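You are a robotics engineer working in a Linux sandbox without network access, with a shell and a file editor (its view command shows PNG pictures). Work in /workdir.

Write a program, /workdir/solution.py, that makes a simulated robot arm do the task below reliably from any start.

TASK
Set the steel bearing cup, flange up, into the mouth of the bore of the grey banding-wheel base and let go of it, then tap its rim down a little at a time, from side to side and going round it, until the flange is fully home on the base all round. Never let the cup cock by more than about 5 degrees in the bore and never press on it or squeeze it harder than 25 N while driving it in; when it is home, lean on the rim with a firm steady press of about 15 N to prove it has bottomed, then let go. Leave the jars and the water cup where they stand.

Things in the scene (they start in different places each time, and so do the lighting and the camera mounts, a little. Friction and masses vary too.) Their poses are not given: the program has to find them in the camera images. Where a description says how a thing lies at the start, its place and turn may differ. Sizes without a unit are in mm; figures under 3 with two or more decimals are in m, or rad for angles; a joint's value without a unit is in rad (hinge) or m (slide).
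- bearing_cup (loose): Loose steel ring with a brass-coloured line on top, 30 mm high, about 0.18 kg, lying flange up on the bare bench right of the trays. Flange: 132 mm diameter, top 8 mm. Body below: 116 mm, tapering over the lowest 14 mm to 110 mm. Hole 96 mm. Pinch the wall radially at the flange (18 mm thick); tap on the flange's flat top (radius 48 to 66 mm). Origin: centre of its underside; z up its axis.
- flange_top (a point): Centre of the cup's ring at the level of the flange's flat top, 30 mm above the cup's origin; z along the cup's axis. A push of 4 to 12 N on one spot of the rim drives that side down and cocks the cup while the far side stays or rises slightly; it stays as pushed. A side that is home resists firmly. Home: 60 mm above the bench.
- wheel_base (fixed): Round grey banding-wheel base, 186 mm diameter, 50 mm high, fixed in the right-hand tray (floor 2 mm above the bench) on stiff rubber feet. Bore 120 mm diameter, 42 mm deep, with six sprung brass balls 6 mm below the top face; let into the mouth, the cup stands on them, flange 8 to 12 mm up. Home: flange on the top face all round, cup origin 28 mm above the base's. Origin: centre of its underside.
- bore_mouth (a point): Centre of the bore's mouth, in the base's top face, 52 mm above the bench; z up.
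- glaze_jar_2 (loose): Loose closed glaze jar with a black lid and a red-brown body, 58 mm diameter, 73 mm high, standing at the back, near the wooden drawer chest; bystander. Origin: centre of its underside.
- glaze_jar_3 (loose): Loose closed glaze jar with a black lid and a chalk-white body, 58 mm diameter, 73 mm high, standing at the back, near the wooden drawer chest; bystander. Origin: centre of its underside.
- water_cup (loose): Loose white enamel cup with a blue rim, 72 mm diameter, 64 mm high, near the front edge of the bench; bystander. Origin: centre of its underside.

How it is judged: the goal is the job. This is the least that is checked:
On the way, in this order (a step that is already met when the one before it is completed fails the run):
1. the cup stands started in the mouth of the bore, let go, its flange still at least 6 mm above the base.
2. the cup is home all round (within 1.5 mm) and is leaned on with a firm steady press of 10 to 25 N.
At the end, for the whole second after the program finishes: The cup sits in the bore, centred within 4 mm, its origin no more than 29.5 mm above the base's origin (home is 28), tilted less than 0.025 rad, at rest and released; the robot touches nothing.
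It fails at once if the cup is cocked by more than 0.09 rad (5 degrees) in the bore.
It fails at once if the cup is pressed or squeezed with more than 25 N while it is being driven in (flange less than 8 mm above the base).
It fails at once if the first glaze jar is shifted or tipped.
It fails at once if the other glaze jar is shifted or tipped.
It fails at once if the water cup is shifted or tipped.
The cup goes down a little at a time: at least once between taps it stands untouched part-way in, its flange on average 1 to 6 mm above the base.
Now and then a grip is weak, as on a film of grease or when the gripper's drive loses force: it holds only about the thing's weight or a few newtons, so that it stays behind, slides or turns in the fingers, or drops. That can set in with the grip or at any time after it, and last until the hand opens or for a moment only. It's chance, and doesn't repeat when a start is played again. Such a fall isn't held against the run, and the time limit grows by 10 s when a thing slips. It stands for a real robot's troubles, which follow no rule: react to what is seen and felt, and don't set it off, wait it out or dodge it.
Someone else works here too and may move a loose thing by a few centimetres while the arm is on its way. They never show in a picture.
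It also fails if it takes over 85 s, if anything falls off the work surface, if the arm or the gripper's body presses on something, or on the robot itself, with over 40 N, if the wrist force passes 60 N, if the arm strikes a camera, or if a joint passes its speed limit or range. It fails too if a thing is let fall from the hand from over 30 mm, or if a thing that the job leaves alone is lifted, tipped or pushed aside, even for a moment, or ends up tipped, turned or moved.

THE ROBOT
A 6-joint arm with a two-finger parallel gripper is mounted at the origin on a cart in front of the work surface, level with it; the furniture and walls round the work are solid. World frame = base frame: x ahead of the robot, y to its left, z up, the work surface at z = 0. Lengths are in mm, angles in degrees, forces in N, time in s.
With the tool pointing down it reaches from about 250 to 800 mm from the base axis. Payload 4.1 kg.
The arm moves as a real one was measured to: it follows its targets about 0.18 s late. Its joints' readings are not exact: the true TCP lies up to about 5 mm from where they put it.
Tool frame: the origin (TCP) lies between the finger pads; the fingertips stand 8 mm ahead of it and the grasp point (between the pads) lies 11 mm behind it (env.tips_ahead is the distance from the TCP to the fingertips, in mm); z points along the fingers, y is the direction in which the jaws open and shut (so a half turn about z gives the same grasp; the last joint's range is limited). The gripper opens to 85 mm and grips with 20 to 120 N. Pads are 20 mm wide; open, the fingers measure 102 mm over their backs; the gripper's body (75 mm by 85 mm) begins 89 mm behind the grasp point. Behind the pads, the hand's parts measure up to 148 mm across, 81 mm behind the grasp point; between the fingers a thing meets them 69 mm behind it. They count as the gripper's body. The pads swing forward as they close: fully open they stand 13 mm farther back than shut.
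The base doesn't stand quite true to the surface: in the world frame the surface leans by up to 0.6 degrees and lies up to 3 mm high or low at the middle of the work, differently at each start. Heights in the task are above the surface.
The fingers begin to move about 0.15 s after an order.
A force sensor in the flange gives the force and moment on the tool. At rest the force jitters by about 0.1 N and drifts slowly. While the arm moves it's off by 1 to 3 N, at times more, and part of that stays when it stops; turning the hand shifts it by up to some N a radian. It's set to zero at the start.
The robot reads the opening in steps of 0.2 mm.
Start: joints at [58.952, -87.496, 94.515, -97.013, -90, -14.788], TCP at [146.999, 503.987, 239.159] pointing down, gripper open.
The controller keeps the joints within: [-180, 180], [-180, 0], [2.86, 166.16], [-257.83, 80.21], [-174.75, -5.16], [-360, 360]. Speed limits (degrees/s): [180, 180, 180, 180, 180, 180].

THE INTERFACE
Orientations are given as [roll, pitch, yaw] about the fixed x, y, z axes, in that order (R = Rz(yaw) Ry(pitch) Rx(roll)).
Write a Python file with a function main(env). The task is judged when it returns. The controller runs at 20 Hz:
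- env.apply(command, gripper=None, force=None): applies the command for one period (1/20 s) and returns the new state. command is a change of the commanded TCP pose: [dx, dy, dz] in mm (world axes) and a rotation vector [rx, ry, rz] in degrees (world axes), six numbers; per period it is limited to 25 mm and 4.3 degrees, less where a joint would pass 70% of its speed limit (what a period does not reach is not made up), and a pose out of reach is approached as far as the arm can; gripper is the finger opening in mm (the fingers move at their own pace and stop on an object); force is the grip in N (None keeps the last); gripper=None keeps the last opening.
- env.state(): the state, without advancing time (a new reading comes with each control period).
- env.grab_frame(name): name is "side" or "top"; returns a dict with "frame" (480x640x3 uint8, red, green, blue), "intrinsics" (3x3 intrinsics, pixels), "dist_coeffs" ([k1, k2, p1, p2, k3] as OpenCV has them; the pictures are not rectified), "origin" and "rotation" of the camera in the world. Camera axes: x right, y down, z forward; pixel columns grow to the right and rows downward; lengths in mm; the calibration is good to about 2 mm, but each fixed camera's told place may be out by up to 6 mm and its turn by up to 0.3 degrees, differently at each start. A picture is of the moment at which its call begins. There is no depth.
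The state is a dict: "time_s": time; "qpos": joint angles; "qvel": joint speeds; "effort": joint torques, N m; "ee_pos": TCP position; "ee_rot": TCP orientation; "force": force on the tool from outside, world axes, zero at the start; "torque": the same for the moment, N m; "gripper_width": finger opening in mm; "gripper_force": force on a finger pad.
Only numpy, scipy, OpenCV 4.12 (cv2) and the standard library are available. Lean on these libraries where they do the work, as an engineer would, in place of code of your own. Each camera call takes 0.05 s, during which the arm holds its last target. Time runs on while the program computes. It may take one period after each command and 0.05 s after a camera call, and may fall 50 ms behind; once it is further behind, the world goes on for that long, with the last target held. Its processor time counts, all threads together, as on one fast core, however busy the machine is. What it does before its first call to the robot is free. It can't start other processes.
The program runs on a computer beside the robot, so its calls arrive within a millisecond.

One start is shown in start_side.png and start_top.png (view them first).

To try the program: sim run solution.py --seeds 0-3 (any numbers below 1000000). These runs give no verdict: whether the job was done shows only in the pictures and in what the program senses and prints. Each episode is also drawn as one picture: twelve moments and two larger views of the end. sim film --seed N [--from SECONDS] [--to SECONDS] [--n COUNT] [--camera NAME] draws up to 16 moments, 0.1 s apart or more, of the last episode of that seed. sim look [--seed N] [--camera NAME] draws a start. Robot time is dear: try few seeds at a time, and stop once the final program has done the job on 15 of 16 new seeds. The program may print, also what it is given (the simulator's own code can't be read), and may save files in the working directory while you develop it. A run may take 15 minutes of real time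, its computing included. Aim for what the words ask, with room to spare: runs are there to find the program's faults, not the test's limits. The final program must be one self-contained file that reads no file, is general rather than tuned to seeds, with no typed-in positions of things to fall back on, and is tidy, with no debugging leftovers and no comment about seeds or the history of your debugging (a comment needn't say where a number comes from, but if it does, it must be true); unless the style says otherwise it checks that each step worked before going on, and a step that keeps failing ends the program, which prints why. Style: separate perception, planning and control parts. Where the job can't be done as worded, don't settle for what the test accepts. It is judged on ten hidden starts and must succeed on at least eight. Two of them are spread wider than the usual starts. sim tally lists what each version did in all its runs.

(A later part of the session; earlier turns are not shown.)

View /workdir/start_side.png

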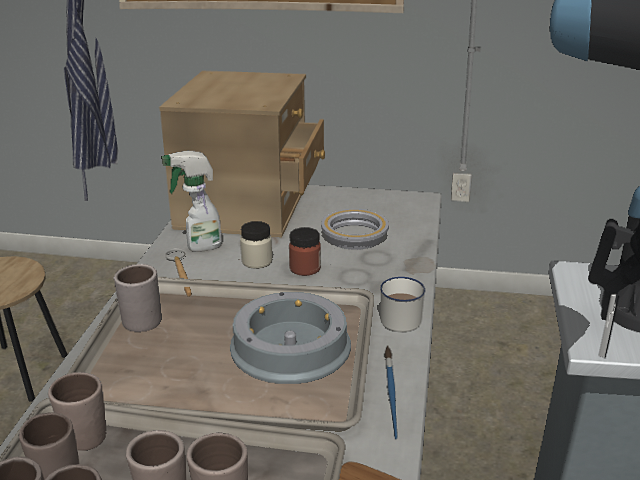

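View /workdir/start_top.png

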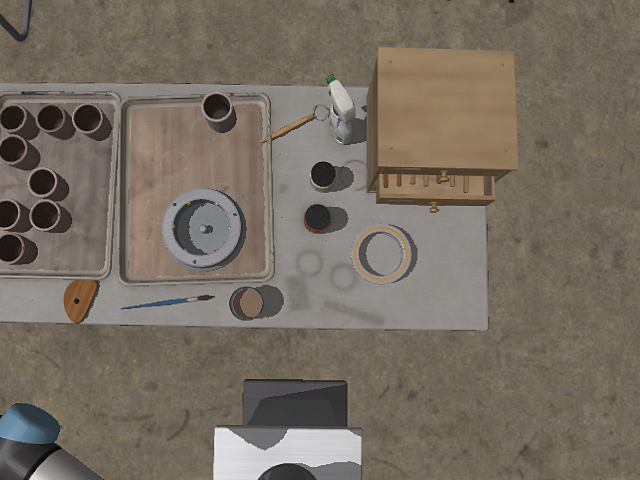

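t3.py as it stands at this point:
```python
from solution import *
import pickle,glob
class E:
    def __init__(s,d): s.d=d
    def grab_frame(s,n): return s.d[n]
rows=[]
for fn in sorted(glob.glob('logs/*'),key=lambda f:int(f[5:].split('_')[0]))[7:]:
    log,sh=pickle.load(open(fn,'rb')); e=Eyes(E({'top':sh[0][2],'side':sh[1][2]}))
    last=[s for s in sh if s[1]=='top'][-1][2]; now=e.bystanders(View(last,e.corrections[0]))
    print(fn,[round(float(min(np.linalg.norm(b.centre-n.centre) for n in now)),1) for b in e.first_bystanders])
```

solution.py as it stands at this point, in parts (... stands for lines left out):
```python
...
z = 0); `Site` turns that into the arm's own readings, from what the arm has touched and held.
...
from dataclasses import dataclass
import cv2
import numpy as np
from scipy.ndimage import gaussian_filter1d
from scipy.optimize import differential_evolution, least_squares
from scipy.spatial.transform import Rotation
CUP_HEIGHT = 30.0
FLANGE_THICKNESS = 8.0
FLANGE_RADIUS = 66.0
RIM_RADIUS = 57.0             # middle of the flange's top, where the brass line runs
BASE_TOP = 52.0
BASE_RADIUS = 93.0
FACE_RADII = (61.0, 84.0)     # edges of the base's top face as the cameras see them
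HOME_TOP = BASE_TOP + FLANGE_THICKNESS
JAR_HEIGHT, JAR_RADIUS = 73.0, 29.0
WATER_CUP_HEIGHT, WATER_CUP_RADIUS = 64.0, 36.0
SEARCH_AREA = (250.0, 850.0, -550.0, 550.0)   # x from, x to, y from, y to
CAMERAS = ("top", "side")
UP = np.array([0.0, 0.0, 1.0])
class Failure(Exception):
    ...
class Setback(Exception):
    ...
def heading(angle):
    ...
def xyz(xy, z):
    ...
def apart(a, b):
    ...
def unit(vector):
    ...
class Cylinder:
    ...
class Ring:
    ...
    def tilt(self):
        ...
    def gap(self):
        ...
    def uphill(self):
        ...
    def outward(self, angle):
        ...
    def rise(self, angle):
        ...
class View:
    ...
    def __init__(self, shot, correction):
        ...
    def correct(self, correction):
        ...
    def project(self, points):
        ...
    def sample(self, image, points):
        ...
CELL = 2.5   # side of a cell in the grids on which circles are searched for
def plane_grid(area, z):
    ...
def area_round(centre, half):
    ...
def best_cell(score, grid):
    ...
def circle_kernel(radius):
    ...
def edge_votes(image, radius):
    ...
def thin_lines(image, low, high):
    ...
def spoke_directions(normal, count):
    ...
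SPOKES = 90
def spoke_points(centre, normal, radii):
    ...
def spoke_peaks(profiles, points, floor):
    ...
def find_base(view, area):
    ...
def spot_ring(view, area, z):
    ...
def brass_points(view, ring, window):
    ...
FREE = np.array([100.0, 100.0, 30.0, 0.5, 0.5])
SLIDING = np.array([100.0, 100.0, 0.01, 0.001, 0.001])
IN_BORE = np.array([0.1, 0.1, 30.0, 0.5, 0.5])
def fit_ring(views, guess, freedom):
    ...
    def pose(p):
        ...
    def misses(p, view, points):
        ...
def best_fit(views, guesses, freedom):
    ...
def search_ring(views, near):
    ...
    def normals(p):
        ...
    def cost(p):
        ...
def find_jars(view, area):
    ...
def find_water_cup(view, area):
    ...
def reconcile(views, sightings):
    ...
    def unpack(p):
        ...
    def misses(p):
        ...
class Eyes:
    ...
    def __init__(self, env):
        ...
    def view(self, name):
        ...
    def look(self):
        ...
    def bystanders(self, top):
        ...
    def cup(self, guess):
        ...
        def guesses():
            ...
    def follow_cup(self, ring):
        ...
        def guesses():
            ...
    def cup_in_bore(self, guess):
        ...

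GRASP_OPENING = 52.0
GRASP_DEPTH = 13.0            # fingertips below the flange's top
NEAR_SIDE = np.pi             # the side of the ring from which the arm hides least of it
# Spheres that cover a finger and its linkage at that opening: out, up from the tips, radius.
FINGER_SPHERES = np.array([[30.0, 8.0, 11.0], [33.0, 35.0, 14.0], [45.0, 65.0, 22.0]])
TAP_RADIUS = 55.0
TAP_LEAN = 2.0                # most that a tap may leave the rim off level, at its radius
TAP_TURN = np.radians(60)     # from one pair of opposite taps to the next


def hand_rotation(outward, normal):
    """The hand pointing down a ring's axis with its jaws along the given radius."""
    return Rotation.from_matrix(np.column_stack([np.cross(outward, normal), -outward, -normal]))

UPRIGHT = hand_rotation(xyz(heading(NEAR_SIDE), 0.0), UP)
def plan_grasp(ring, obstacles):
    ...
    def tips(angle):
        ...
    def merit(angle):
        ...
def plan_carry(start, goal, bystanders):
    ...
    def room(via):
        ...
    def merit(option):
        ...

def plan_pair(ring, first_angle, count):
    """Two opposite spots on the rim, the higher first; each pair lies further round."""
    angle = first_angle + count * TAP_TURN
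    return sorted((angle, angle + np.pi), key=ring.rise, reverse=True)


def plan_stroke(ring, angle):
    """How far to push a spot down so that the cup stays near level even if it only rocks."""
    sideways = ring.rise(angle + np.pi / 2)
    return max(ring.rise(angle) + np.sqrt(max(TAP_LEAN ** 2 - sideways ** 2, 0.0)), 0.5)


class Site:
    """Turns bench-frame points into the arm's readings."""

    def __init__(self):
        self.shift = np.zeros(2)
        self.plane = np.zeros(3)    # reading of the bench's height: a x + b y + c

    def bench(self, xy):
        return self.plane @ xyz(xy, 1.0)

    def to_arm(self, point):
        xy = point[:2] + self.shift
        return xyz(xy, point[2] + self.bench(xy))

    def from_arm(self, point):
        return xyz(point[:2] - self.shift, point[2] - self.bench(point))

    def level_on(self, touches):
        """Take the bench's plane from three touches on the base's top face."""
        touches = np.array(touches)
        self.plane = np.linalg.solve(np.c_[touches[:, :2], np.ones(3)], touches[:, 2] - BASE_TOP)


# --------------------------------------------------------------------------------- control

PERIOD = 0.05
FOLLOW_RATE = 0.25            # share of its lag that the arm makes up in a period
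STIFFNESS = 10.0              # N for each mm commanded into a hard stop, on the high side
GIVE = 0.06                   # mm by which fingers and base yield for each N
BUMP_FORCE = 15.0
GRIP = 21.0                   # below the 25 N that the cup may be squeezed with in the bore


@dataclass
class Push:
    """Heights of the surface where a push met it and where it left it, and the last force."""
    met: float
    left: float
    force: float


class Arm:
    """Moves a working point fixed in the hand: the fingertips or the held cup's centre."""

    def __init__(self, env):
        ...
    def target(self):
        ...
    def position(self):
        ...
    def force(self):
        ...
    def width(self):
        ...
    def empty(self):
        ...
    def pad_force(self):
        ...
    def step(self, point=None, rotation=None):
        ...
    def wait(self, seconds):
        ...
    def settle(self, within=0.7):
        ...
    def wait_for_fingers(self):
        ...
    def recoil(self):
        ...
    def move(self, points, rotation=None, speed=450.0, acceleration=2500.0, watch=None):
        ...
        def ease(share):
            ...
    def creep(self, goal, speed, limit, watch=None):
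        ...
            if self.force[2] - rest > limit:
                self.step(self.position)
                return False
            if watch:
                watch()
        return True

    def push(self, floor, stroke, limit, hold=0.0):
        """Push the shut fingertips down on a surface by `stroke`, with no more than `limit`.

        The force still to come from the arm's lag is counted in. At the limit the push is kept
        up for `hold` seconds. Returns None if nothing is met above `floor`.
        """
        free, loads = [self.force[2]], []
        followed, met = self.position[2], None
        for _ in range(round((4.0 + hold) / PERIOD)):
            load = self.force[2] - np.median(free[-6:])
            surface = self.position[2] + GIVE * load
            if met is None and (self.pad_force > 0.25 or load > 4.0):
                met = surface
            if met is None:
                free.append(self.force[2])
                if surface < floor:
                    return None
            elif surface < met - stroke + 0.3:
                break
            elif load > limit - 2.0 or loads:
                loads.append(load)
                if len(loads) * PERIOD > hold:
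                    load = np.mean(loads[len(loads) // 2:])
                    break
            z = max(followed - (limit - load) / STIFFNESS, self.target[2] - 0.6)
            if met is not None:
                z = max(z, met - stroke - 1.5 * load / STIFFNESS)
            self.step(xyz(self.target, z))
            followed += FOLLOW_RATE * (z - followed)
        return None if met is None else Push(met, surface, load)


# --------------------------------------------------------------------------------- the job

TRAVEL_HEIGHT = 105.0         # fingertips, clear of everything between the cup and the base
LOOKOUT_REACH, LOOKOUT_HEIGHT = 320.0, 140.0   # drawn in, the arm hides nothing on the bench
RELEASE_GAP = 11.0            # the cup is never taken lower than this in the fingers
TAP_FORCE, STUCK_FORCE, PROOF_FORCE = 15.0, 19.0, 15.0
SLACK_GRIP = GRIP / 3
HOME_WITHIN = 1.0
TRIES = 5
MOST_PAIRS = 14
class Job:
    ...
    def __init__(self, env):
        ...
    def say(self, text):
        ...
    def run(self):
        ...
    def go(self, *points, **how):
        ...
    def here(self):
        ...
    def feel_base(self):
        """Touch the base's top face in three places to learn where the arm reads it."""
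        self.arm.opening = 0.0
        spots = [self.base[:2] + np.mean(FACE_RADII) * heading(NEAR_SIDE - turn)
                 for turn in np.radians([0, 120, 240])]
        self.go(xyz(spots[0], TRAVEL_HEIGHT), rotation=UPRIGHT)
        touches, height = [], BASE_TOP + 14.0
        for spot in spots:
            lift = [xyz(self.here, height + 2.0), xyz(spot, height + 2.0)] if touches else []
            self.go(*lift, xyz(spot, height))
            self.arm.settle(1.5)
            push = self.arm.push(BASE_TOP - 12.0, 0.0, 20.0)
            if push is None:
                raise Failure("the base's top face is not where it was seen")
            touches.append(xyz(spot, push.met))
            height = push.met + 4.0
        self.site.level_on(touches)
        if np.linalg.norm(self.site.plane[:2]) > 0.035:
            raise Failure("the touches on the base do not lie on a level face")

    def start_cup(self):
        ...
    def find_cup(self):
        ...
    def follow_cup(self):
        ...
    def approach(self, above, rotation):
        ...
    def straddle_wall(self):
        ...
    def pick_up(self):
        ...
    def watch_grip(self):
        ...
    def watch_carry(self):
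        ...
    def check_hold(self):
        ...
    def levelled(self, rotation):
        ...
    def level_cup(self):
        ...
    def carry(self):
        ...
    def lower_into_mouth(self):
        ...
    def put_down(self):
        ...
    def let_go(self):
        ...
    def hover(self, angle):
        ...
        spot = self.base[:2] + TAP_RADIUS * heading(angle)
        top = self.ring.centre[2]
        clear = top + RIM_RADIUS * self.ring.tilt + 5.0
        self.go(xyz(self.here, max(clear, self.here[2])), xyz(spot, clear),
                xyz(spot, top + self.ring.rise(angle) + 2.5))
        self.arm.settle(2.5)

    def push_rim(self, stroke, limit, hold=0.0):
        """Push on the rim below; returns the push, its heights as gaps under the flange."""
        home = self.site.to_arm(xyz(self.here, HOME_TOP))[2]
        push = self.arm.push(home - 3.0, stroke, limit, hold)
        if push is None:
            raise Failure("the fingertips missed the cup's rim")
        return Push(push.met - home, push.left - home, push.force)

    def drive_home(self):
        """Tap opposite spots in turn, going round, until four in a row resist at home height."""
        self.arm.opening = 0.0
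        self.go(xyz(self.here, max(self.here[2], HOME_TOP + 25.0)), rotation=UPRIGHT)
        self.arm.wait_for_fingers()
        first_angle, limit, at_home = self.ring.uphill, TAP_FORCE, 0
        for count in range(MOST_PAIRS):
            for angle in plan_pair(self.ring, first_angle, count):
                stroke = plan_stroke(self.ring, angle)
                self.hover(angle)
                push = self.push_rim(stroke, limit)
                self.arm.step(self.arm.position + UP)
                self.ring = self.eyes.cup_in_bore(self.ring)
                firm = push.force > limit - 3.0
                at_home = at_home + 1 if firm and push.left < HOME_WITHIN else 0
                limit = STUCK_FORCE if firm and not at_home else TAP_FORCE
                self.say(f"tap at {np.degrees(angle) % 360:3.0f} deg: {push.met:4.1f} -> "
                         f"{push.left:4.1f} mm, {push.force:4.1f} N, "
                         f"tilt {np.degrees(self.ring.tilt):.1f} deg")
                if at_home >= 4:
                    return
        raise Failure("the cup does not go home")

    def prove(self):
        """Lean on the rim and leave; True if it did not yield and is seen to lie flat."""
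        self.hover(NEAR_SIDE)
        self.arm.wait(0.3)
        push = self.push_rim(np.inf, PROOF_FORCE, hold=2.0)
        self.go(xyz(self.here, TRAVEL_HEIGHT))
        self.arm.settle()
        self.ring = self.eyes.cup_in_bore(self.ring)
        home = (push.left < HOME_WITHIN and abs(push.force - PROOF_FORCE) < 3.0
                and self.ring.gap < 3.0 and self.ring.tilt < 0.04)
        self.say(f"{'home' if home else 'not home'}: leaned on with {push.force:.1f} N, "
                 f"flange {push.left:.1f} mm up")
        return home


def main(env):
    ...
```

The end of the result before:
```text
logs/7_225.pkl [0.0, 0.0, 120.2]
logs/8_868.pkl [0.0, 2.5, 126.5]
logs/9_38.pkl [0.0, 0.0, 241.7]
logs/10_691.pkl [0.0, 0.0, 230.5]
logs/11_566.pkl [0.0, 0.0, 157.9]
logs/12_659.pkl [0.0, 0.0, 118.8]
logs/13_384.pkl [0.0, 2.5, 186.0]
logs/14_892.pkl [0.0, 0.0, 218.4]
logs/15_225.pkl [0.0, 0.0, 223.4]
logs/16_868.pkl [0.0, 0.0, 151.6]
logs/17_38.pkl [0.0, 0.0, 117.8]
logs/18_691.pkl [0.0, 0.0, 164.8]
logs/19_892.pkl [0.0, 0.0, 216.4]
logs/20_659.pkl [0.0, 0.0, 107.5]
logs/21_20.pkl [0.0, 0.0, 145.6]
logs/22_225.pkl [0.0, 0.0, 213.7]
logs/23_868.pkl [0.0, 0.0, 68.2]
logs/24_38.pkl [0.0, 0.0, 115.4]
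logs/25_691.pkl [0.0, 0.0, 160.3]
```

```bash
cd /workdir; sed -n '/seed 201: ran/,/seed 202: ran/p' out.txt; cat >> t3.py <<'E'
    sides=[s[2] for s in sh if s[1]=='side']; V=View(sides[0],e.corrections[1]); w=e.first_bystanders[2]
    u,v=V.project(xyz(w.centre,50)).astype(int); g=lambda f:cv2.cvtColor(f['frame'],cv2.COLOR_RGB2GRAY)
    m=cv2.matchTemplate(g(sides[-1])[v-35:v+35,u-40:u+40],g(sides[0])[v-25:v+25,u-30:u+30],cv2.TM_CCOEFF_NORMED)
    print('   water px',np.array(cv2.minMaxLoc(m)[3])-10,round(float(m.max()),2))
E
python3 t3.py | grep water | tr '\n' ';'
```

View /workdir/pics/film_59_201.png

```text
seed 201: ran (78.28 s, 0.07 s of it while the program computed)
  peaks (forces smoothed over 0.04 s; joint_speed as a share of its limit): {'wrist_N': 16.35, 'joint_speed': 0.36}
  printed:
     11.6 s  the grip has gone slack
     22.0 s  cup stands in the mouth, flange 13.2 mm up
     24.9 s  tap at 298 deg: 14.2 -> 10.3 mm,  2.0 N, tilt 0.8 deg
     27.0 s  tap at 118 deg: 10.7 ->  8.3 mm,  2.2 N, tilt 1.2 deg
     29.0 s  tap at 358 deg: 10.3 ->  8.3 mm,  2.3 N, tilt 1.2 deg
     31.1 s  tap at 178 deg: 10.2 ->  7.5 mm,  2.5 N, tilt 1.3 deg
     33.1 s  tap at  58 deg:  8.3 ->  6.5 mm,  2.1 N, tilt 1.6 deg
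     35.1 s  tap at 238 deg:  9.9 ->  7.2 mm,  2.9 N, tilt 1.4 deg
     37.0 s  tap at 118 deg:  7.8 ->  6.2 mm,  2.0 N, tilt 1.5 deg
     39.0 s  tap at 298 deg:  9.1 ->  6.6 mm,  2.8 N, tilt 1.5 deg
     40.8 s  tap at 178 deg:  7.5 ->  6.3 mm,  2.7 N, tilt 1.6 deg
     43.0 s  tap at 358 deg:  7.8 ->  5.4 mm,  2.6 N, tilt 1.6 deg
     44.7 s  tap at 238 deg:  7.2 ->  6.2 mm,  2.4 N, tilt 1.8 deg
     46.8 s  tap at  58 deg:  7.2 ->  5.1 mm,  2.4 N, tilt 1.6 deg
     48.7 s  tap at 118 deg:  6.5 ->  4.7 mm,  1.9 N, tilt 1.8 deg
     50.7 s  tap at 298 deg:  7.7 ->  5.3 mm,  2.4 N, tilt 1.8 deg
     52.9 s  tap at 178 deg:  7.6 ->  4.2 mm,  2.2 N, tilt 1.1 deg
     55.1 s  tap at 358 deg:  5.9 ->  3.1 mm,  2.1 N, tilt 1.5 deg
     57.0 s  tap at 238 deg:  5.9 ->  3.6 mm,  2.2 N, tilt 1.1 deg
     59.1 s  tap at  58 deg:  4.1 ->  1.8 mm,  2.1 N, tilt 1.3 deg
     61.0 s  tap at 118 deg:  2.8 ->  1.3 mm,  2.3 N, tilt 1.6 deg
     62.9 s  tap at 298 deg:  3.9 ->  1.6 mm,  2.1 N, tilt 1.0 deg
     65.5 s  tap at 178 deg:  2.6 ->  0.3 mm, 13.1 N, tilt 0.5 deg
     67.8 s  tap at 358 deg:  0.5 ->  0.2 mm, 13.2 N, tilt 0.5 deg
     69.9 s  tap at  58 deg:  0.4 ->  0.3 mm, 13.1 N, tilt 0.2 deg
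     72.1 s  tap at 238 deg:  0.4 ->  0.3 mm, 13.5 N, tilt 0.5 deg
     76.9 s  home: leaned on with 14.9 N, flange 0.3 mm up
seed 202: ran (56.08 s, 0.07 s of it while the program computed)
   water px [0 0] 0.65;   water px [0 0] 0.77;   water px [0 0] 0.87;   water px [0 0] 0.71;   water px [0 0] 1.0;   water px [0 0] 0.67;   water px [0 0] 1.0;   water px [0 0] 0.98;   water px [0 0] 0.65;   water px [0 0] 0.77;   water px [0 0] 0.87;   water px [0 0] 0.71;   water px [0 0] 0.98;   water px [0 0] 0.68;   water px [0 0] 0.55;   water px [0 0] 0.65;   water px [0 0] 0.77;   water px [0 0] 0.86;   water px [0 0] 0.71;
```

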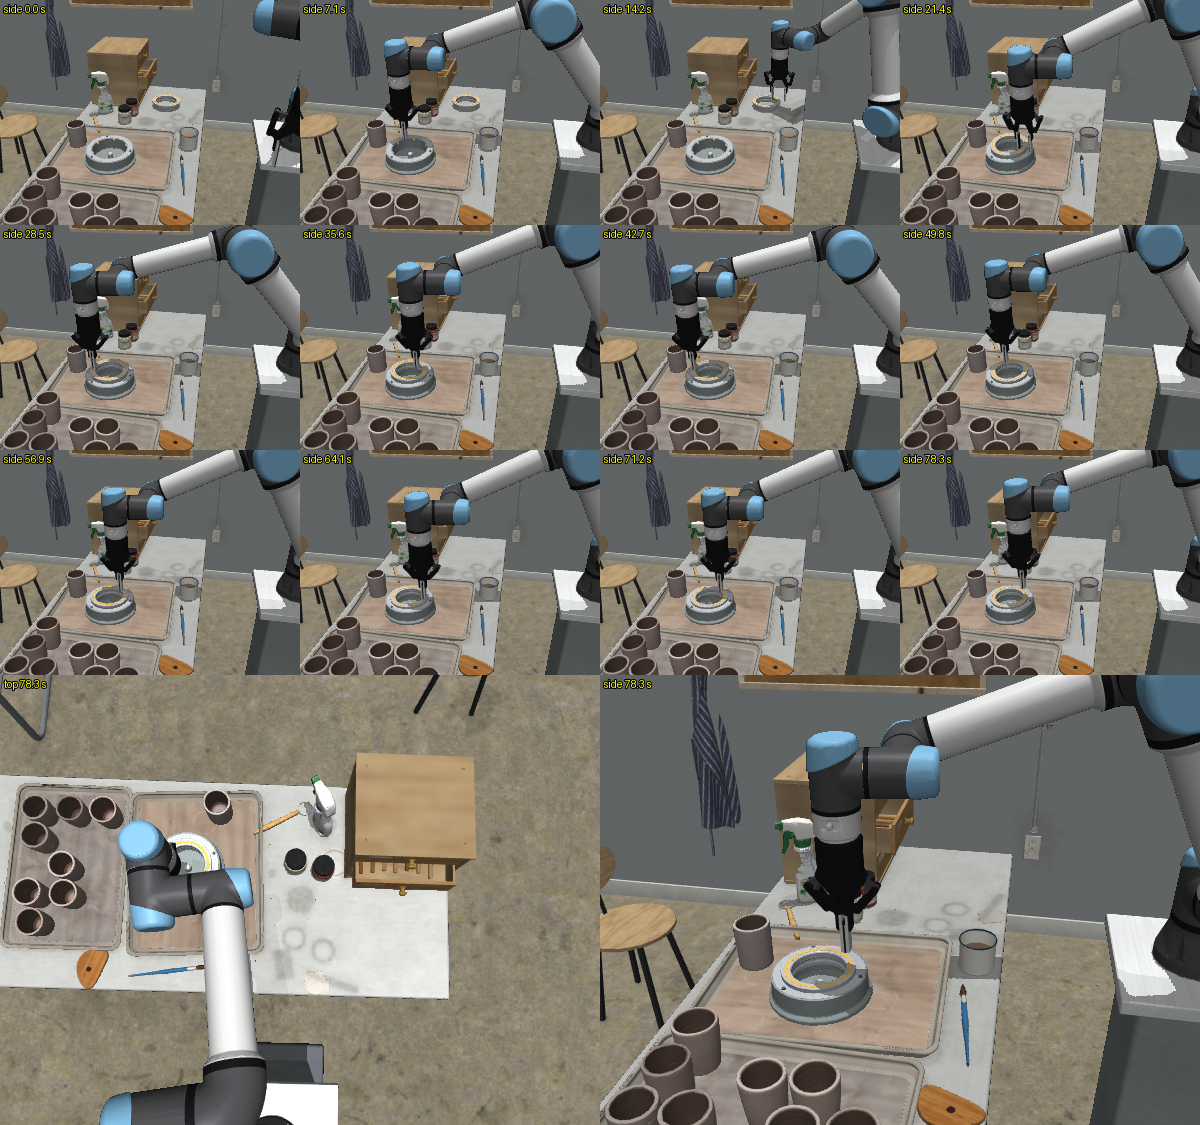

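```bash
cd /workdir; python3 - <<'E'
s=open('solution.py').read()
def R(a,b):
    global s
    assert s.count(a)==1,(a,s.count(a)); s=s.replace(a,b)
R("TAP_LEAN = 2.0                # most that a tap may leave the rim off level, at its radius\n",
  "TAP_LEANS = (2.0, 3.0)        # range of how far a tap may leave the rim off level\nTAP_GAIN = 0.9                # by how much each tap should lower the cup's centre\n")
R('def plan_stroke(ring, angle):','def plan_stroke(ring, angle, lean):')
R('max(TAP_LEAN ** 2','max(lean ** 2')
R('''class Site:''','''def plan_lean(lean, gained):
    """Allow deeper taps while the cup rocks more than it sinks, and shallower once it sinks."""
    return np.clip(lean + 0.7 * (TAP_GAIN - gained), *TAP_LEANS)


class Site:''')
R('first_angle, limit, at_home = self.ring.uphill, TAP_FORCE, 0','first_angle, lean, limit, at_home = self.ring.uphill, TAP_LEANS[0], TAP_FORCE, 0')
R('stroke = plan_stroke(self.ring, angle)','stroke, gap = plan_stroke(self.ring, angle, lean), self.ring.gap')
R('''                firm = push''','''                lean = plan_lean(lean, gap - self.ring.gap)
                firm = push''')
open('solution.py','w').write(s)
E
sim run solution.py --seeds 201,207 | grep -v drawn
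```

```text
seed 201: ran (62.17 s, 0.07 s of it while the program computed)
  peaks (forces smoothed over 0.04 s; joint_speed as a share of its limit): {'wrist_N': 16.11, 'joint_speed': 0.36}
  printed:
     18.0 s  cup stands in the mouth, flange 13.0 mm up
     20.9 s  tap at 314 deg: 13.1 -> 10.0 mm,  1.8 N, tilt 1.0 deg
     23.0 s  tap at 134 deg: 11.2 ->  8.4 mm,  1.8 N, tilt 1.2 deg
     25.0 s  tap at  14 deg: 10.2 ->  8.1 mm,  2.3 N, tilt 1.4 deg
     27.2 s  tap at 194 deg: 10.9 ->  7.5 mm,  2.5 N, tilt 1.4 deg
     29.3 s  tap at  74 deg:  8.5 ->  6.2 mm,  2.3 N, tilt 1.8 deg
     31.5 s  tap at 254 deg: 10.2 ->  6.3 mm,  2.9 N, tilt 1.9 deg
     33.5 s  tap at 134 deg:  7.9 ->  5.4 mm,  2.0 N, tilt 1.9 deg
     35.8 s  tap at 314 deg:  9.2 ->  5.0 mm,  2.0 N, tilt 2.2 deg
     37.8 s  tap at 194 deg:  6.9 ->  4.8 mm,  2.3 N, tilt 2.5 deg
     40.1 s  tap at  14 deg:  7.5 ->  3.7 mm,  1.9 N, tilt 2.1 deg
     42.2 s  tap at  74 deg:  5.4 ->  2.7 mm,  1.9 N, tilt 2.6 deg
     44.4 s  tap at 254 deg:  6.8 ->  3.1 mm,  1.8 N, tilt 2.6 deg
     46.9 s  tap at 134 deg:  5.7 ->  0.5 mm,  2.8 N, tilt 0.2 deg
     49.3 s  tap at 314 deg:  1.3 ->  0.3 mm, 13.5 N, tilt 0.6 deg
     51.4 s  tap at  14 deg:  0.5 ->  0.2 mm, 13.2 N, tilt 0.4 deg
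     53.6 s  tap at 194 deg:  0.5 ->  0.4 mm, 13.2 N, tilt 0.5 deg
     55.9 s  tap at  74 deg:  0.4 ->  0.2 mm, 13.3 N, tilt 0.2 deg
     60.8 s  home: leaned on with 15.0 N, flange 0.4 mm up
seed 207: ran (55.28 s, 0.07 s of it while the program computed)
  peaks (forces smoothed over 0.04 s; joint_speed as a share of its limit): {'wrist_N': 15.93, 'joint_speed': 0.35}; upsets: ['bearing_cup was moved 16 mm at 7.5 s']
  printed:
     18.3 s  cup stands in the mouth, flange 12.2 mm up
     20.9 s  tap at 178 deg: 11.4 ->  8.8 mm,  2.0 N, tilt 1.2 deg
     22.8 s  tap at 358 deg: 12.3 ->  9.4 mm,  2.5 N, tilt 1.3 deg
     24.7 s  tap at 238 deg: 10.2 ->  7.9 mm,  2.2 N, tilt 1.6 deg
     26.8 s  tap at  58 deg: 10.2 ->  7.0 mm,  3.3 N, tilt 1.7 deg
     28.4 s  tap at 298 deg:  9.1 ->  7.6 mm,  2.2 N, tilt 2.2 deg
     30.7 s  tap at 118 deg:  9.0 ->  5.2 mm,  2.4 N, tilt 1.9 deg
     32.4 s  tap at 358 deg:  8.0 ->  6.2 mm,  2.6 N, tilt 2.3 deg
     34.7 s  tap at 178 deg:  8.1 ->  4.0 mm,  2.6 N, tilt 1.8 deg
     36.4 s  tap at 238 deg:  6.2 ->  4.0 mm,  2.5 N, tilt 2.0 deg
     38.6 s  tap at  58 deg:  6.7 ->  2.8 mm,  2.1 N, tilt 2.0 deg
     40.6 s  tap at 298 deg:  6.8 ->  2.5 mm,  2.2 N, tilt 1.4 deg
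     43.2 s  tap at 118 deg:  3.2 ->  0.3 mm, 13.3 N, tilt 0.6 deg
     45.2 s  tap at 178 deg:  1.0 ->  0.4 mm, 13.0 N, tilt 0.4 deg
     47.2 s  tap at 358 deg:  0.9 ->  0.4 mm, 13.1 N, tilt 0.9 deg
     49.2 s  tap at 238 deg:  0.5 ->  0.4 mm, 13.1 N, tilt 0.8 deg
     53.9 s  home: leaned on with 15.0 N, flange 0.4 mm up
2 run
```

```bash
cd /workdir; sim run solution.py --seeds 300-307 > outA.txt; sim run solution.py --seeds 308-315 > outB.txt; cat outA.txt outB.txt > out.txt; grep -v "tap at\|printed\|drawn\| run$" out.txt | sed 's/(forces.*limit)//'; grep -o "tilt.*" out.txt | sort | tail -3; grep -o "[0-9.]* N, tilt" out.txt | sort -n | tail -1; awk '/^seed.*ran/{if(n)printf n" ";n=0} /tap at/{n++} END{print n}' out.txt; grep drawn out.txt | tail -1; sim run solution.py --seeds 102 | grep -v "tap at"; sim tally | tail -20; awk 'length>100' solution.py; grep -n -i "seed\|debug" solution.py
```

```text
seed 300: ran (53.88 s, 0.07 s of it while the program computed)
  peaks : {'wrist_N': 16.66, 'joint_speed': 0.35}; upsets: ['bearing_cup was moved 15 mm at 7.5 s']
     17.7 s  cup stands in the mouth, flange 13.3 mm up
     52.5 s  home: leaned on with 15.0 N, flange 0.4 mm up
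seed 301: ran (55.93 s, 0.08 s of it while the program computed)
  peaks : {'wrist_N': 16.07, 'joint_speed': 0.34}; upsets: ['bearing_cup was moved 23 mm at 8.2 s']
     18.9 s  cup stands in the mouth, flange 13.4 mm up
     54.6 s  home: leaned on with 15.0 N, flange 0.4 mm up
seed 302: ran (54.93 s, 0.08 s of it while the program computed)
  peaks : {'wrist_N': 16.34, 'joint_speed': 0.33}; upsets: ['bearing_cup was moved 35 mm at 7.9 s']
     19.1 s  cup stands in the mouth, flange 13.3 mm up
     53.6 s  home: leaned on with 15.0 N, flange 0.3 mm up
seed 303: ran (53.64 s, 0.09 s of it while the program computed)
  peaks : {'wrist_N': 16.04, 'joint_speed': 0.34}
     17.8 s  cup stands in the mouth, flange 12.8 mm up
     52.3 s  home: leaned on with 15.0 N, flange 0.4 mm up
seed 304: ran (54.97 s, 0.07 s of it while the program computed)
  peaks : {'wrist_N': 16.3, 'joint_speed': 0.35}
     16.6 s  cup stands in the mouth, flange 11.9 mm up
     53.6 s  home: leaned on with 15.0 N, flange 0.4 mm up
seed 305: ran (55.47 s, 0.07 s of it while the program computed)
  peaks : {'wrist_N': 15.81, 'joint_speed': 0.33}; upsets: ['bearing_cup was moved 32 mm at 2.4 s']
     18.4 s  cup stands in the mouth, flange 12.6 mm up
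     54.1 s  home: leaned on with 14.9 N, flange 0.4 mm up
seed 306: ran (57.86 s, 0.06 s of it while the program computed)
  peaks : {'wrist_N': 16.4, 'joint_speed': 0.35}; upsets: ['bearing_cup was moved 31 mm at 1.9 s']
     17.3 s  cup stands in the mouth, flange 13.6 mm up
     56.5 s  home: leaned on with 15.0 N, flange 0.4 mm up
seed 307: ran (52.03 s, 0.07 s of it while the program computed)
  peaks : {'wrist_N': 16.13, 'joint_speed': 0.34}
     17.5 s  cup stands in the mouth, flange 12.2 mm up
     50.7 s  home: leaned on with 15.0 N, flange 0.4 mm up
seed 308: ran (56.43 s, 0.08 s of it while the program computed)
  peaks : {'wrist_N': 16.06, 'joint_speed': 0.34}; upsets: ['bearing_cup was moved 21 mm at 7.9 s']
     19.1 s  cup stands in the mouth, flange 12.6 mm up
     55.1 s  home: leaned on with 15.0 N, flange 0.3 mm up
seed 309: ran (57.19 s, 0.09 s of it while the program computed)
  peaks : {'wrist_N': 16.56, 'joint_speed': 0.36}
     16.5 s  cup stands in the mouth, flange 13.0 mm up
     55.8 s  home: leaned on with 15.0 N, flange 0.3 mm up
seed 310: ran (51.93 s, 0.08 s of it while the program computed)
  peaks : {'wrist_N': 16.26, 'joint_speed': 0.34}
     17.5 s  cup stands in the mouth, flange 12.2 mm up
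     50.6 s  home: leaned on with 15.0 N, flange 0.4 mm up
seed 311: ran (54.43 s, 0.08 s of it while the program computed)
  peaks : {'wrist_N': 16.42, 'joint_speed': 0.34}
     17.5 s  cup stands in the mouth, flange 12.6 mm up
     53.1 s  home: leaned on with 15.0 N, flange 0.4 mm up
seed 312: ran (54.67 s, 0.07 s of it while the program computed)
  peaks : {'wrist_N': 16.29, 'joint_speed': 0.34}; upsets: ['bearing_cup was moved 31 mm at 8.2 s']
     19.4 s  cup stands in the mouth, flange 12.4 mm up
     53.3 s  home: leaned on with 15.0 N, flange 0.4 mm up
seed 313: ran (54.27 s, 0.07 s of it while the program computed)
  peaks : {'wrist_N': 15.74, 'joint_speed': 0.33}; upsets: ['bearing_cup was moved 16 mm at 7.7 s']
     18.6 s  cup stands in the mouth, flange 13.0 mm up
     52.9 s  home: leaned on with 15.0 N, flange 0.3 mm up
seed 314: ran (61.02 s, 0.07 s of it while the program computed)
  peaks : {'wrist_N': 16.15, 'joint_speed': 0.34}; upsets: ['bearing_cup was moved 18 mm at 8.0 s']
     13.0 s  the grip has gone slack
     23.1 s  cup stands in the mouth, flange 13.5 mm up
     59.7 s  home: leaned on with 15.0 N, flange 0.4 mm up
seed 315: ran (52.33 s, 0.07 s of it while the program computed)
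  peaks : {'wrist_N': 16.27, 'joint_speed': 0.34}
     16.2 s  cup stands in the mouth, flange 13.4 mm up
     51.0 s  home: leaned on with 15.0 N, flange 0.4 mm up
tilt 2.0 deg
tilt 2.0 deg
tilt 4.0 deg
13.6 N, tilt
14 14 14 14 16 14 16 15 14 16 14 15 14 14 15 14
seed 315 drawn, picture: /workdir/pics/film_85_315.png
seed 102: ran (56.72 s, 0.07 s of it while the program computed)
  peaks (forces smoothed over 0.04 s; joint_speed as a share of its limit): {'wrist_N': 15.82, 'joint_speed': 0.35}; upsets: ['bearing_cup was moved 26 mm at 7.6 s']
  printed:
     18.4 s  cup stands in the mouth, flange 12.3 mm up
     55.4 s  home: leaned on with 15.0 N, flange 0.4 mm up
seed 102 drawn, picture: /workdir/pics/film_86_102.png
1 run
version 1, grab.py: 2 runs, on seeds 0-1; peak wrist force 0 N, highest fall 0 mm, largest shift of a thing to be left alone 0 mm
version 2, grab.py: 14 runs, on seeds 2-15; peak wrist force 0 N, highest fall 0 mm, largest shift of a thing to be left alone 0 mm
version 3, e1.py: 1 runs, on seeds 0; peak wrist force 17 N, highest fall 0 mm, largest shift of a thing to be left alone 0 mm
version 4, dev.py: 3 runs, on seeds 0-2; peak wrist force 16 N, highest fall 0 mm, largest shift of a thing to be left alone 0 mm
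version 5, dev.py: 4 runs, on seeds 1,3,11-12; peak wrist force 16 N, highest fall 0 mm, largest shift of a thing to be left alone 0 mm
version 6, dev.py: 8 runs, on seeds 1,11,16-21; peak wrist force 16 N, highest fall 0 mm, largest shift of a thing to be left alone 0 mm
version 7, dev.py: 6 runs, on seeds 1,11,16-19; peak wrist force 17 N, highest fall 44 mm, largest shift of a thing to be left alone 0 mm
version 8, solution.py: 8 runs, on seeds 100-107; peak wrist force 17 N, highest fall 0 mm, largest shift of a thing to be left alone 0 mm
version 9, dev.py: 1 runs, on seeds 102; peak wrist force 16 N, highest fall 0 mm, largest shift of a thing to be left alone 0 mm
version 10, dev.py: 4 runs, on seeds 1,11,16-17; peak wrist force 16 N, highest fall 0 mm, largest shift of a thing to be left alone 0 mm
version 11, solution.py: 16 runs, on seeds 200-215; peak wrist force 17 N, highest fall 0 mm, largest shift of a thing to be left alone 0 mm
version 12, solution.py as it stands: 19 runs, on seeds 102,201,207,300-315; peak wrist force 17 N, highest fall 0 mm, largest shift of a thing to be left alone 0 mm
        spans = np.maximum(np.maximum(1.5 * length / speed, np.sqrt(6 * length / acceleration)), 0.2)
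```

```bash
cd /workdir; grep -B8 -A4 "tilt 4.0" out.txt; grep -A1 "stands in" out.txt | grep "tap at"
```

```text
     43.4 s  tap at 283 deg:  1.3 ->  0.2 mm, 13.1 N, tilt 0.7 deg
     45.4 s  tap at 163 deg:  0.5 ->  0.4 mm, 13.2 N, tilt 0.4 deg
     47.5 s  tap at 343 deg:  0.3 ->  0.3 mm, 13.4 N, tilt 0.6 deg
     52.5 s  home: leaned on with 15.0 N, flange 0.4 mm up
seed 301: ran (55.93 s, 0.08 s of it while the program computed)
  peaks (forces smoothed over 0.04 s; joint_speed as a share of its limit): {'wrist_N': 16.07, 'joint_speed': 0.34}; upsets: ['bearing_cup was moved 23 mm at 8.2 s']
  printed:
     18.9 s  cup stands in the mouth, flange 13.4 mm up
     22.2 s  tap at 214 deg: 10.5 ->  6.5 mm,  2.1 N, tilt 4.0 deg
     24.6 s  tap at  34 deg: 14.6 ->  9.3 mm,  1.9 N, tilt 0.5 deg
     26.5 s  tap at  94 deg:  8.9 ->  6.8 mm,  2.4 N, tilt 1.2 deg
     28.5 s  tap at 274 deg: 10.4 ->  7.5 mm,  3.0 N, tilt 1.2 deg
     30.6 s  tap at 154 deg:  7.9 ->  5.1 mm,  2.7 N, tilt 1.4 deg
     20.4 s  tap at 163 deg: 12.3 ->  9.2 mm,  1.7 N, tilt 1.2 deg
     22.2 s  tap at 214 deg: 10.5 ->  6.5 mm,  2.1 N, tilt 4.0 deg
     21.9 s  tap at 287 deg: 14.5 -> 10.9 mm,  1.3 N, tilt 0.1 deg
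     20.5 s  tap at 301 deg: 12.6 -> 10.2 mm,  0.8 N, tilt 1.1 deg
     19.1 s  tap at 187 deg: 11.6 ->  9.1 mm,  1.7 N, tilt 1.1 deg
     21.2 s  tap at 139 deg: 11.3 ->  8.3 mm,  1.8 N, tilt 1.1 deg
     20.2 s  tap at  62 deg: 12.5 ->  9.8 mm,  2.0 N, tilt 0.7 deg
     20.0 s  tap at 291 deg: 13.6 -> 11.0 mm,  0.7 N, tilt 1.0 deg
     22.0 s  tap at 299 deg: 13.2 ->  9.8 mm,  1.8 N, tilt 0.8 deg
     19.3 s  tap at   2 deg: 11.9 ->  9.8 mm,  0.9 N, tilt 1.2 deg
     20.1 s  tap at 247 deg: 12.9 ->  9.9 mm,  2.4 N, tilt 0.8 deg
     19.9 s  tap at 174 deg: 12.4 -> 10.0 mm,  1.4 N, tilt 1.0 deg
     21.9 s  tap at 283 deg: 12.5 -> 10.3 mm,  1.2 N, tilt 0.9 deg
     21.3 s  tap at 296 deg: 11.6 ->  9.4 mm,  1.3 N, tilt 1.2 deg
     25.9 s  tap at  55 deg: 11.9 ->  9.7 mm,  1.1 N, tilt 0.8 deg
     18.9 s  tap at 149 deg: 12.2 ->  9.5 mm,  2.1 N, tilt 0.9 deg
```

```bash
cd /workdir; python3 - <<'E'
s=open('solution.py').read()
def R(a,b):
    global s
    assert s.count(a)==1,(a,s.count(a)); s=s.replace(a,b)
a=s.index('def plan_stroke('); b=s.index('def plan_lean(')
s=s[:a]+'''def plan_tap(ring, angle, lean):
    """Lowest flange gap and longest stroke that keep the cup near level even if it only rocks.

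    The gap bounds a tap whose start is felt late, as it is while the cup rocks freely.
    """
    sideways = ring.rise(angle + np.pi / 2)
    below_centre = np.sqrt(max(lean ** 2 - sideways ** 2, 0.0))
    return ring.gap - SIGHT_ERROR - below_centre, max(ring.rise(angle) + below_centre, 0.5)


'''+s[b:]
R("TAP_TURN =","SIGHT_ERROR = 1.5             # by how much the cameras may see the flange too high\nTAP_TURN =")
R('''    """Heights of the surface where a push met it and where it left it, and the last force."""
    met: float
    left: float
    force: float
''','''    """Height and force at the end of a push."""
    height: float
    force: float
    touched: bool
''')
a=s.index('    def push(self'); b=s.index('# --------------------------------------------------------------------------------- the job')
s=s[:a]+'''    def push(self, floor, stroke, limit, hold=0.0):
        """Push the shut fingertips down on a surface by `stroke`, at most to `floor` and `limit`.

        The force still to come from the arm's lag is counted in. At the limit the push is kept
        up for `hold` seconds.
        """
        free, loads = [self.force[2]], []
        followed, touched = self.position[2], False
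        for _ in range(round((4.0 + hold) / PERIOD)):
            load = self.force[2] - np.median(free[-6:])
            surface = self.position[2] + GIVE * load
            if not touched and (self.pad_force > 0.25 or load > 4.0):
                touched, floor = True, max(floor, surface - stroke)
            if not touched:
                free.append(self.force[2])
            if surface < floor + 0.3:
                break
            if loads or load > limit - 2.0:
                loads.append(load)
                if len(loads) * PERIOD > hold:
                    load = np.mean(loads[len(loads) // 2:])
                    break
            z = max(followed - (limit - load) / STIFFNESS, floor - 1.5 * load / STIFFNESS,
                    self.target[2] - 0.6)
            self.step(xyz(self.target, z))
            followed += FOLLOW_RATE * (z - followed)
        return Push(surface, load, touched)


'''+s[b:]
R('''            if push is None:
                raise Failure("the base's''','''            if not push.touched:
                raise Failure("the base's''')
s=s.replace('xyz(spot, push.met)','xyz(spot, push.height)').replace('push.met + 4.0','push.height + 4.0')
a=s.index('    def push_rim('); b=s.index('    def drive_home(')
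s=s[:a]+'''    def push_rim(self, lowest, stroke, limit, hold=0.0):
        """Push on the rim below, with heights given as gaps under the flange."""
        home = self.site.to_arm(xyz(self.here, HOME_TOP))[2]
        push = self.arm.push(home + lowest, stroke, limit, hold)
        if not push.touched and push.height < home - HOME_WITHIN:
            raise Failure("the fingertips missed the cup's rim")
        return Push(push.height - home, push.force, push.touched)

'''+s[b:]
R('''                stroke, gap = plan_stroke(self.ring, angle, lean), self.ring.gap
''','''                gap = self.ring.gap
''')
R('self.push_rim(stroke, limit)','self.push_rim(*plan_tap(self.ring, angle, lean), limit)')
R('self.push_rim(np.inf,','self.push_rim(-3.0, np.inf,')
R('''deg: {push.met:4.1f} -> "
                         f"{push.left:4.1f} mm, {push.force:4.1f} N, "
                         f"tilt''','''deg: to {push.height:4.1f} mm, "
                         f"{push.force:4.1f} N, tilt''')
s=s.replace('push.left','push.height')
R('''        spans = np.maximum(np.maximum(1.5 * length / speed, np.sqrt(6 * length / acceleration)), 0.2)
''','''        spans = np.maximum(1.5 * length / speed, np.sqrt(6 * length / acceleration)).clip(0.2)
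''')
open('solution.py','w').write(s)
E
awk 'length>100' solution.py; cat solution.py hooks.py > dev.py; sim run dev.py --seeds 301,11 | grep -v drawn
```

```text
seed 301: ran (58.78 s, 0.18 s of it while the program computed)
  peaks (forces smoothed over 0.04 s; joint_speed as a share of its limit): {'wrist_N': 16.26, 'joint_speed': 0.34}; upsets: ['bearing_cup was moved 23 mm at 8.3 s']
  printed:
      7.2 s    <feel_base> slope [-0.41  0.19] z 0.5
     13.0 s    <pick_up> w 16.5
     13.9 s    <check_hold> ring [ -94.37 -408.11   42.08] n [ 1.05 -0.33] seen [0.62 0.97] shift [ 1.84 -3.51] off [-0.   57.   -3.08] w 16.5 gf 20.8
     16.1 s    <check_hold> ring [-0.62 -1.7  45.73] n [ 1.39 -0.14] seen [0.67 0.93] shift [ 2.47 -1.81] off [-0.   57.   -4.81] w 16.5 gf 20.8
     16.7 s    <check_hold> ring [-0.07  0.52 35.85] n [ 1.44 -0.18] seen [0.67 0.93] shift [ 2.54 -2.34] off [-0.   57.   -5.66] w 16.5 gf 20.8
     18.1 s    <lower_into_mouth> gap 13.7
     19.0 s  cup stands in the mouth, flange 13.4 mm up
     19.0 s    <start_cup> ring [ 0.9   1.15 21.45] n [1.85 1.2 ] seen [0.68 0.96]
     21.7 s  tap at 213 deg: to 10.2 mm,  0.2 N, tilt 1.6 deg
     23.8 s  tap at  33 deg: to 10.1 mm,  1.6 N, tilt 1.2 deg
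     25.7 s  tap at  93 deg: to  8.5 mm,  2.2 N, tilt 1.5 deg
     27.5 s  tap at 273 deg: to  9.2 mm,  1.9 N, tilt 1.1 deg
     29.7 s  tap at 153 deg: to  6.3 mm,  2.5 N, tilt 1.4 deg
     31.7 s  tap at 333 deg: to  7.1 mm,  2.6 N, tilt 1.4 deg
     33.7 s  tap at 213 deg: to  5.5 mm,  2.8 N, tilt 1.7 deg
     35.8 s  tap at  33 deg: to  5.0 mm,  2.5 N, tilt 1.8 deg
     37.6 s  tap at 273 deg: to  5.1 mm,  2.5 N, tilt 2.0 deg
     39.9 s  tap at  93 deg: to  2.9 mm,  2.5 N, tilt 2.0 deg
     41.8 s  tap at 153 deg: to  2.1 mm,  1.7 N, tilt 2.2 deg
     43.7 s  tap at 333 deg: to  2.9 mm,  1.5 N, tilt 2.0 deg
     46.3 s  tap at 213 deg: to  0.4 mm, 13.1 N, tilt 0.7 deg
     48.5 s  tap at  33 deg: to  0.3 mm, 13.3 N, tilt 0.9 deg
     50.5 s  tap at  93 deg: to  0.3 mm, 13.1 N, tilt 0.7 deg
     52.5 s  tap at 273 deg: to  0.3 mm, 13.0 N, tilt 0.9 deg
     57.3 s  home: leaned on with 14.9 N, flange 0.4 mm up
     57.3 s    <prove> ring [0.84 0.01 8.95] n [ 0.53 -0.55] seen [1.]
    /workdir/logs/27_15.pkl
seed 11: ran (53.48 s, 0.18 s of it while the program computed)
  peaks (forces smoothed over 0.04 s; joint_speed as a share of its limit): {'wrist_N': 16.43, 'joint_speed': 0.33}
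  printed:
      7.3 s    <feel_base> slope [ 0.92 -0.26] z 0.2
     11.4 s    <pick_up> w 16.7
     12.4 s    <check_hold> ring [-137.64 -319.18   62.62] n [ 1.3  -0.74] seen [0.6  0.96] shift [ 1.52 -1.97] off [-0.   57.   -2.62] w 16.5 gf 19.1
     14.7 s    <check_hold> ring [-0.67 -2.49 65.61] n [ 1.48 -0.54] seen [0.6  0.92] shift [2.19 0.52] off [-0.   57.   -3.23] w 16.5 gf 19.0
     15.5 s    <check_hold> ring [ 0.03  0.36 35.89] n [ 1.61 -0.58] seen [0.6  0.92] shift [2.16 0.16] off [-0.   57.   -4.12] w 16.5 gf 19.1
     17.0 s    <lower_into_mouth> gap 11.0
     17.9 s  cup stands in the mouth, flange 11.9 mm up
     17.9 s    <start_cup> ring [ 0.76  1.41 19.93] n [ 0.85 -0.36] seen [0.57 0.96]
     20.2 s  tap at 157 deg: to 10.1 mm,  1.9 N, tilt 0.9 deg
     22.1 s  tap at 337 deg: to  8.8 mm,  1.8 N, tilt 1.2 deg
     23.8 s  tap at 217 deg: to  8.3 mm,  2.1 N, tilt 1.3 deg
     25.7 s  tap at  37 deg: to  7.2 mm,  3.4 N, tilt 1.5 deg
     27.3 s  tap at 277 deg: to  7.4 mm,  2.6 N, tilt 1.8 deg
     29.4 s  tap at  97 deg: to  5.6 mm,  3.2 N, tilt 1.9 deg
     30.9 s  tap at 337 deg: to  6.1 mm,  2.5 N, tilt 2.1 deg
     32.9 s  tap at 157 deg: to  4.8 mm,  2.7 N, tilt 1.8 deg
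     34.4 s  tap at 217 deg: to  4.2 mm,  2.5 N, tilt 2.0 deg
     36.5 s  tap at  37 deg: to  2.7 mm,  2.5 N, tilt 2.2 deg
     38.5 s  tap at 277 deg: to  2.4 mm,  2.5 N, tilt 1.3 deg
     41.3 s  tap at  97 deg: to  0.4 mm, 13.2 N, tilt 0.8 deg
     43.4 s  tap at 337 deg: to  0.2 mm, 13.1 N, tilt 0.5 deg
     45.3 s  tap at 157 deg: to  0.4 mm, 13.3 N, tilt 0.2 deg
     47.3 s  tap at  37 deg: to  0.3 mm, 13.1 N, tilt 0.1 deg
     52.0 s  home: leaned on with 15.0 N, flange 0.4 mm up
     52.0 s    <prove> ring [0.98 0.02 7.63] n [-0.1  -0.26] seen [1.]
    /workdir/logs/26_38.pkl
2 run
```

```bash
cd /workdir; sim run solution.py --seeds 400-407 > outA.txt; sim run solution.py --seeds 408-415 > outB.txt; cat outA.txt outB.txt > out.txt; grep -v "tap at\|printed\|drawn\| run$" out.txt | sed 's/(forces.*limit)//'; grep -o "tilt.*" out.txt | sort | tail -4; grep -o "[0-9.]* N, tilt" out.txt | sort -n | tail -1; awk '/^seed.*ran/{if(n)printf n" ";n=0} /tap at/{n++} END{print n}' out.txt; grep drawn out.txt | tail -1; sim tally | tail -1; cp $(grep drawn out.txt | tail -1 | awk '{print $NF}') m.png
```

View /workdir/m.png

```text
seed 400: ran (54.29 s, 0.09 s of it while the program computed)
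  peaks : {'wrist_N': 16.56, 'joint_speed': 0.35}
     17.7 s  cup stands in the mouth, flange 12.4 mm up
     52.9 s  home: leaned on with 15.0 N, flange 0.4 mm up
seed 401: ran (56.44 s, 0.09 s of it while the program computed)
  peaks : {'wrist_N': 16.34, 'joint_speed': 0.34}; upsets: ['bearing_cup was moved 19 mm at 7.4 s']
     18.0 s  cup stands in the mouth, flange 13.2 mm up
     55.1 s  home: leaned on with 15.0 N, flange 0.4 mm up
seed 402: ran (59.58 s, 0.08 s of it while the program computed)
  peaks : {'wrist_N': 16.16, 'joint_speed': 0.33}; upsets: ['bearing_cup was moved 20 mm at 7.7 s']
     18.7 s  cup stands in the mouth, flange 12.6 mm up
     58.2 s  home: leaned on with 15.0 N, flange 0.3 mm up
seed 403: ran (54.43 s, 0.07 s of it while the program computed)
  peaks : {'wrist_N': 16.41, 'joint_speed': 0.33}; upsets: ['bearing_cup was moved 28 mm at 7.8 s']
     18.3 s  cup stands in the mouth, flange 12.7 mm up
     53.1 s  home: leaned on with 15.0 N, flange 0.4 mm up
seed 404: ran (54.83 s, 0.07 s of it while the program computed)
  peaks : {'wrist_N': 16.28, 'joint_speed': 0.33}; upsets: ['bearing_cup was moved 27 mm at 8.2 s']
     19.2 s  cup stands in the mouth, flange 12.9 mm up
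     53.5 s  home: leaned on with 14.9 N, flange 0.4 mm up
seed 405: ran (54.78 s, 0.07 s of it while the program computed)
  peaks : {'wrist_N': 16.3, 'joint_speed': 0.35}
     16.6 s  cup stands in the mouth, flange 13.2 mm up
     53.4 s  home: leaned on with 15.0 N, flange 0.4 mm up
seed 406: ran (58.13 s, 0.07 s of it while the program computed)
  peaks : {'wrist_N': 16.6, 'joint_speed': 0.34}
     16.7 s  cup stands in the mouth, flange 13.0 mm up
     56.8 s  home: leaned on with 15.0 N, flange 0.4 mm up
seed 407: ran (53.58 s, 0.07 s of it while the program computed)
  peaks : {'wrist_N': 16.14, 'joint_speed': 0.33}
     17.7 s  cup stands in the mouth, flange 12.4 mm up
     52.2 s  home: leaned on with 15.0 N, flange 0.3 mm up
seed 408: ran (53.18 s, 0.07 s of it while the program computed)
  peaks : {'wrist_N': 16.27, 'joint_speed': 0.33}; upsets: ['bearing_cup was moved 26 mm at 7.9 s']
     19.2 s  cup stands in the mouth, flange 11.6 mm up
     51.8 s  home: leaned on with 15.0 N, flange 0.3 mm up
seed 409: ran (54.08 s, 0.08 s of it while the program computed)
  peaks : {'wrist_N': 15.99, 'joint_speed': 0.33}
     17.3 s  cup stands in the mouth, flange 13.0 mm up
     52.7 s  home: leaned on with 15.0 N, flange 0.3 mm up
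seed 410: ran (53.78 s, 0.07 s of it while the program computed)
  peaks : {'wrist_N': 16.27, 'joint_speed': 0.34}
     17.5 s  cup stands in the mouth, flange 13.1 mm up
     52.4 s  home: leaned on with 15.0 N, flange 0.4 mm up
seed 411: ran (57.13 s, 0.07 s of it while the program computed)
  peaks : {'wrist_N': 15.86, 'joint_speed': 0.34}; upsets: ['bearing_cup was moved 29 mm at 8.1 s']
     19.0 s  cup stands in the mouth, flange 13.0 mm up
     55.8 s  home: leaned on with 15.0 N, flange 0.3 mm up
seed 412: ran (53.12 s, 0.07 s of it while the program computed)
  peaks : {'wrist_N': 16.21, 'joint_speed': 0.34}
     17.2 s  cup stands in the mouth, flange 12.6 mm up
     51.8 s  home: leaned on with 14.9 N, flange 0.3 mm up
seed 413: ran (55.92 s, 0.07 s of it while the program computed)
  peaks : {'wrist_N': 16.74, 'joint_speed': 0.34}; upsets: ['bearing_cup was moved 29 mm at 7.4 s']
     18.1 s  cup stands in the mouth, flange 12.9 mm up
     54.6 s  home: leaned on with 15.0 N, flange 0.4 mm up
seed 414: ran (53.43 s, 0.07 s of it while the program computed)
  peaks : {'wrist_N': 16.36, 'joint_speed': 0.34}
     17.4 s  cup stands in the mouth, flange 12.9 mm up
     52.1 s  home: leaned on with 14.9 N, flange 0.4 mm up
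seed 415: ran (56.61 s, 0.06 s of it while the program computed)
  peaks : {'wrist_N': 16.78, 'joint_speed': 0.33}
     17.1 s  cup stands in the mouth, flange 12.8 mm up
     55.3 s  home: leaned on with 15.0 N, flange 0.3 mm up
tilt 2.2 deg
tilt 2.3 deg
tilt 2.6 deg
tilt 2.8 deg
13.6 N, tilt
15 15 16 14 14 15 16 14 14 14 14 15 14 15 14 16
seed 415 drawn, picture: /workdir/pics/film_104_415.png
version 14, solution.py as it stands: 16 runs, on seeds 400-415; peak wrist force 17 N, highest fall 0 mm, largest shift of a thing to be left alone 0 mm
```

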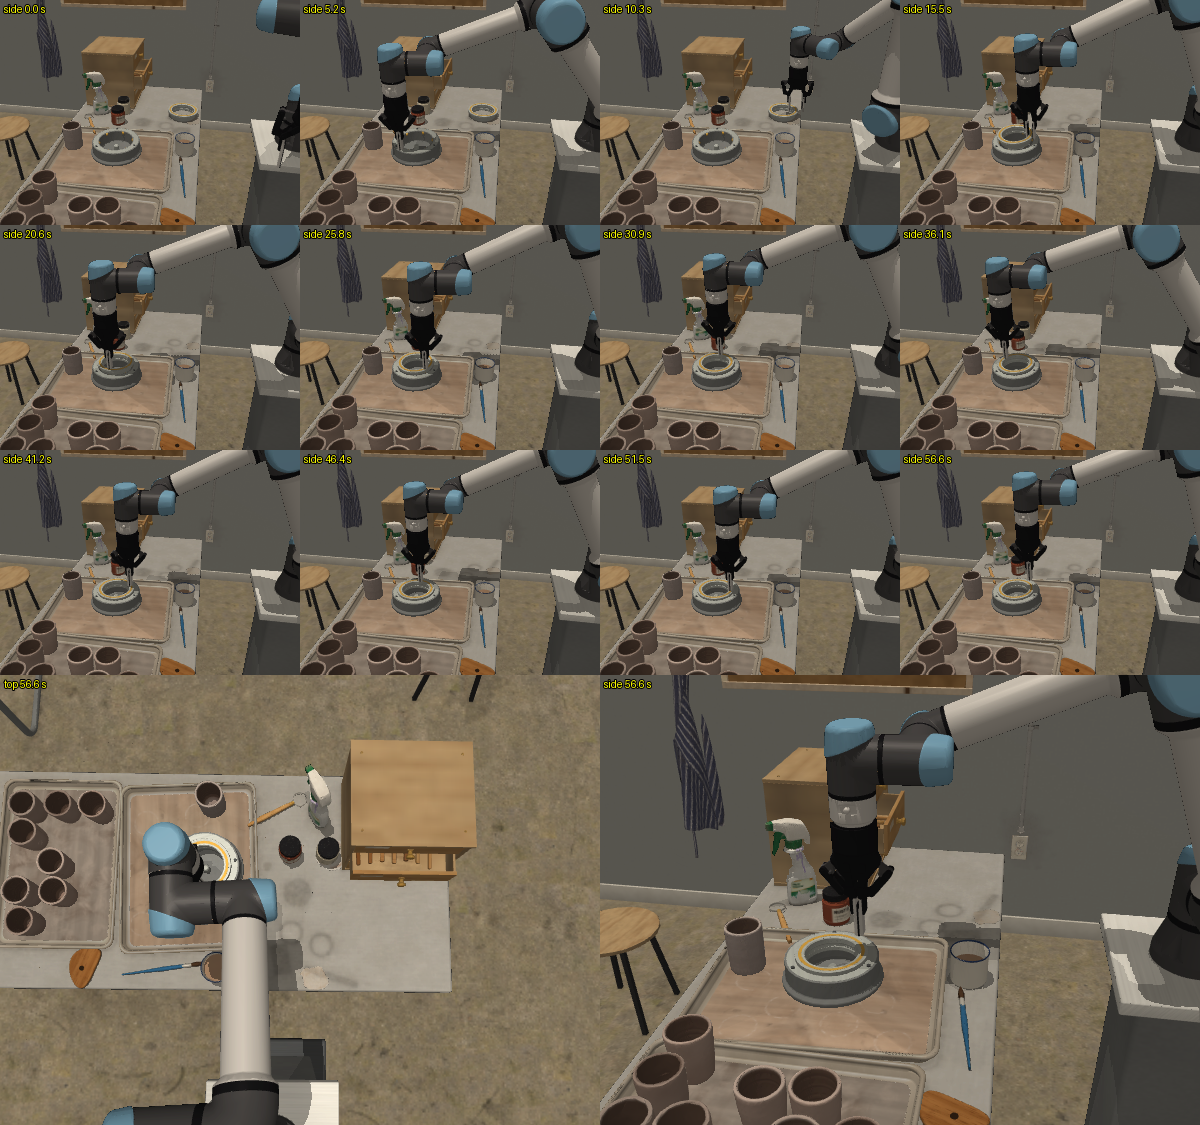

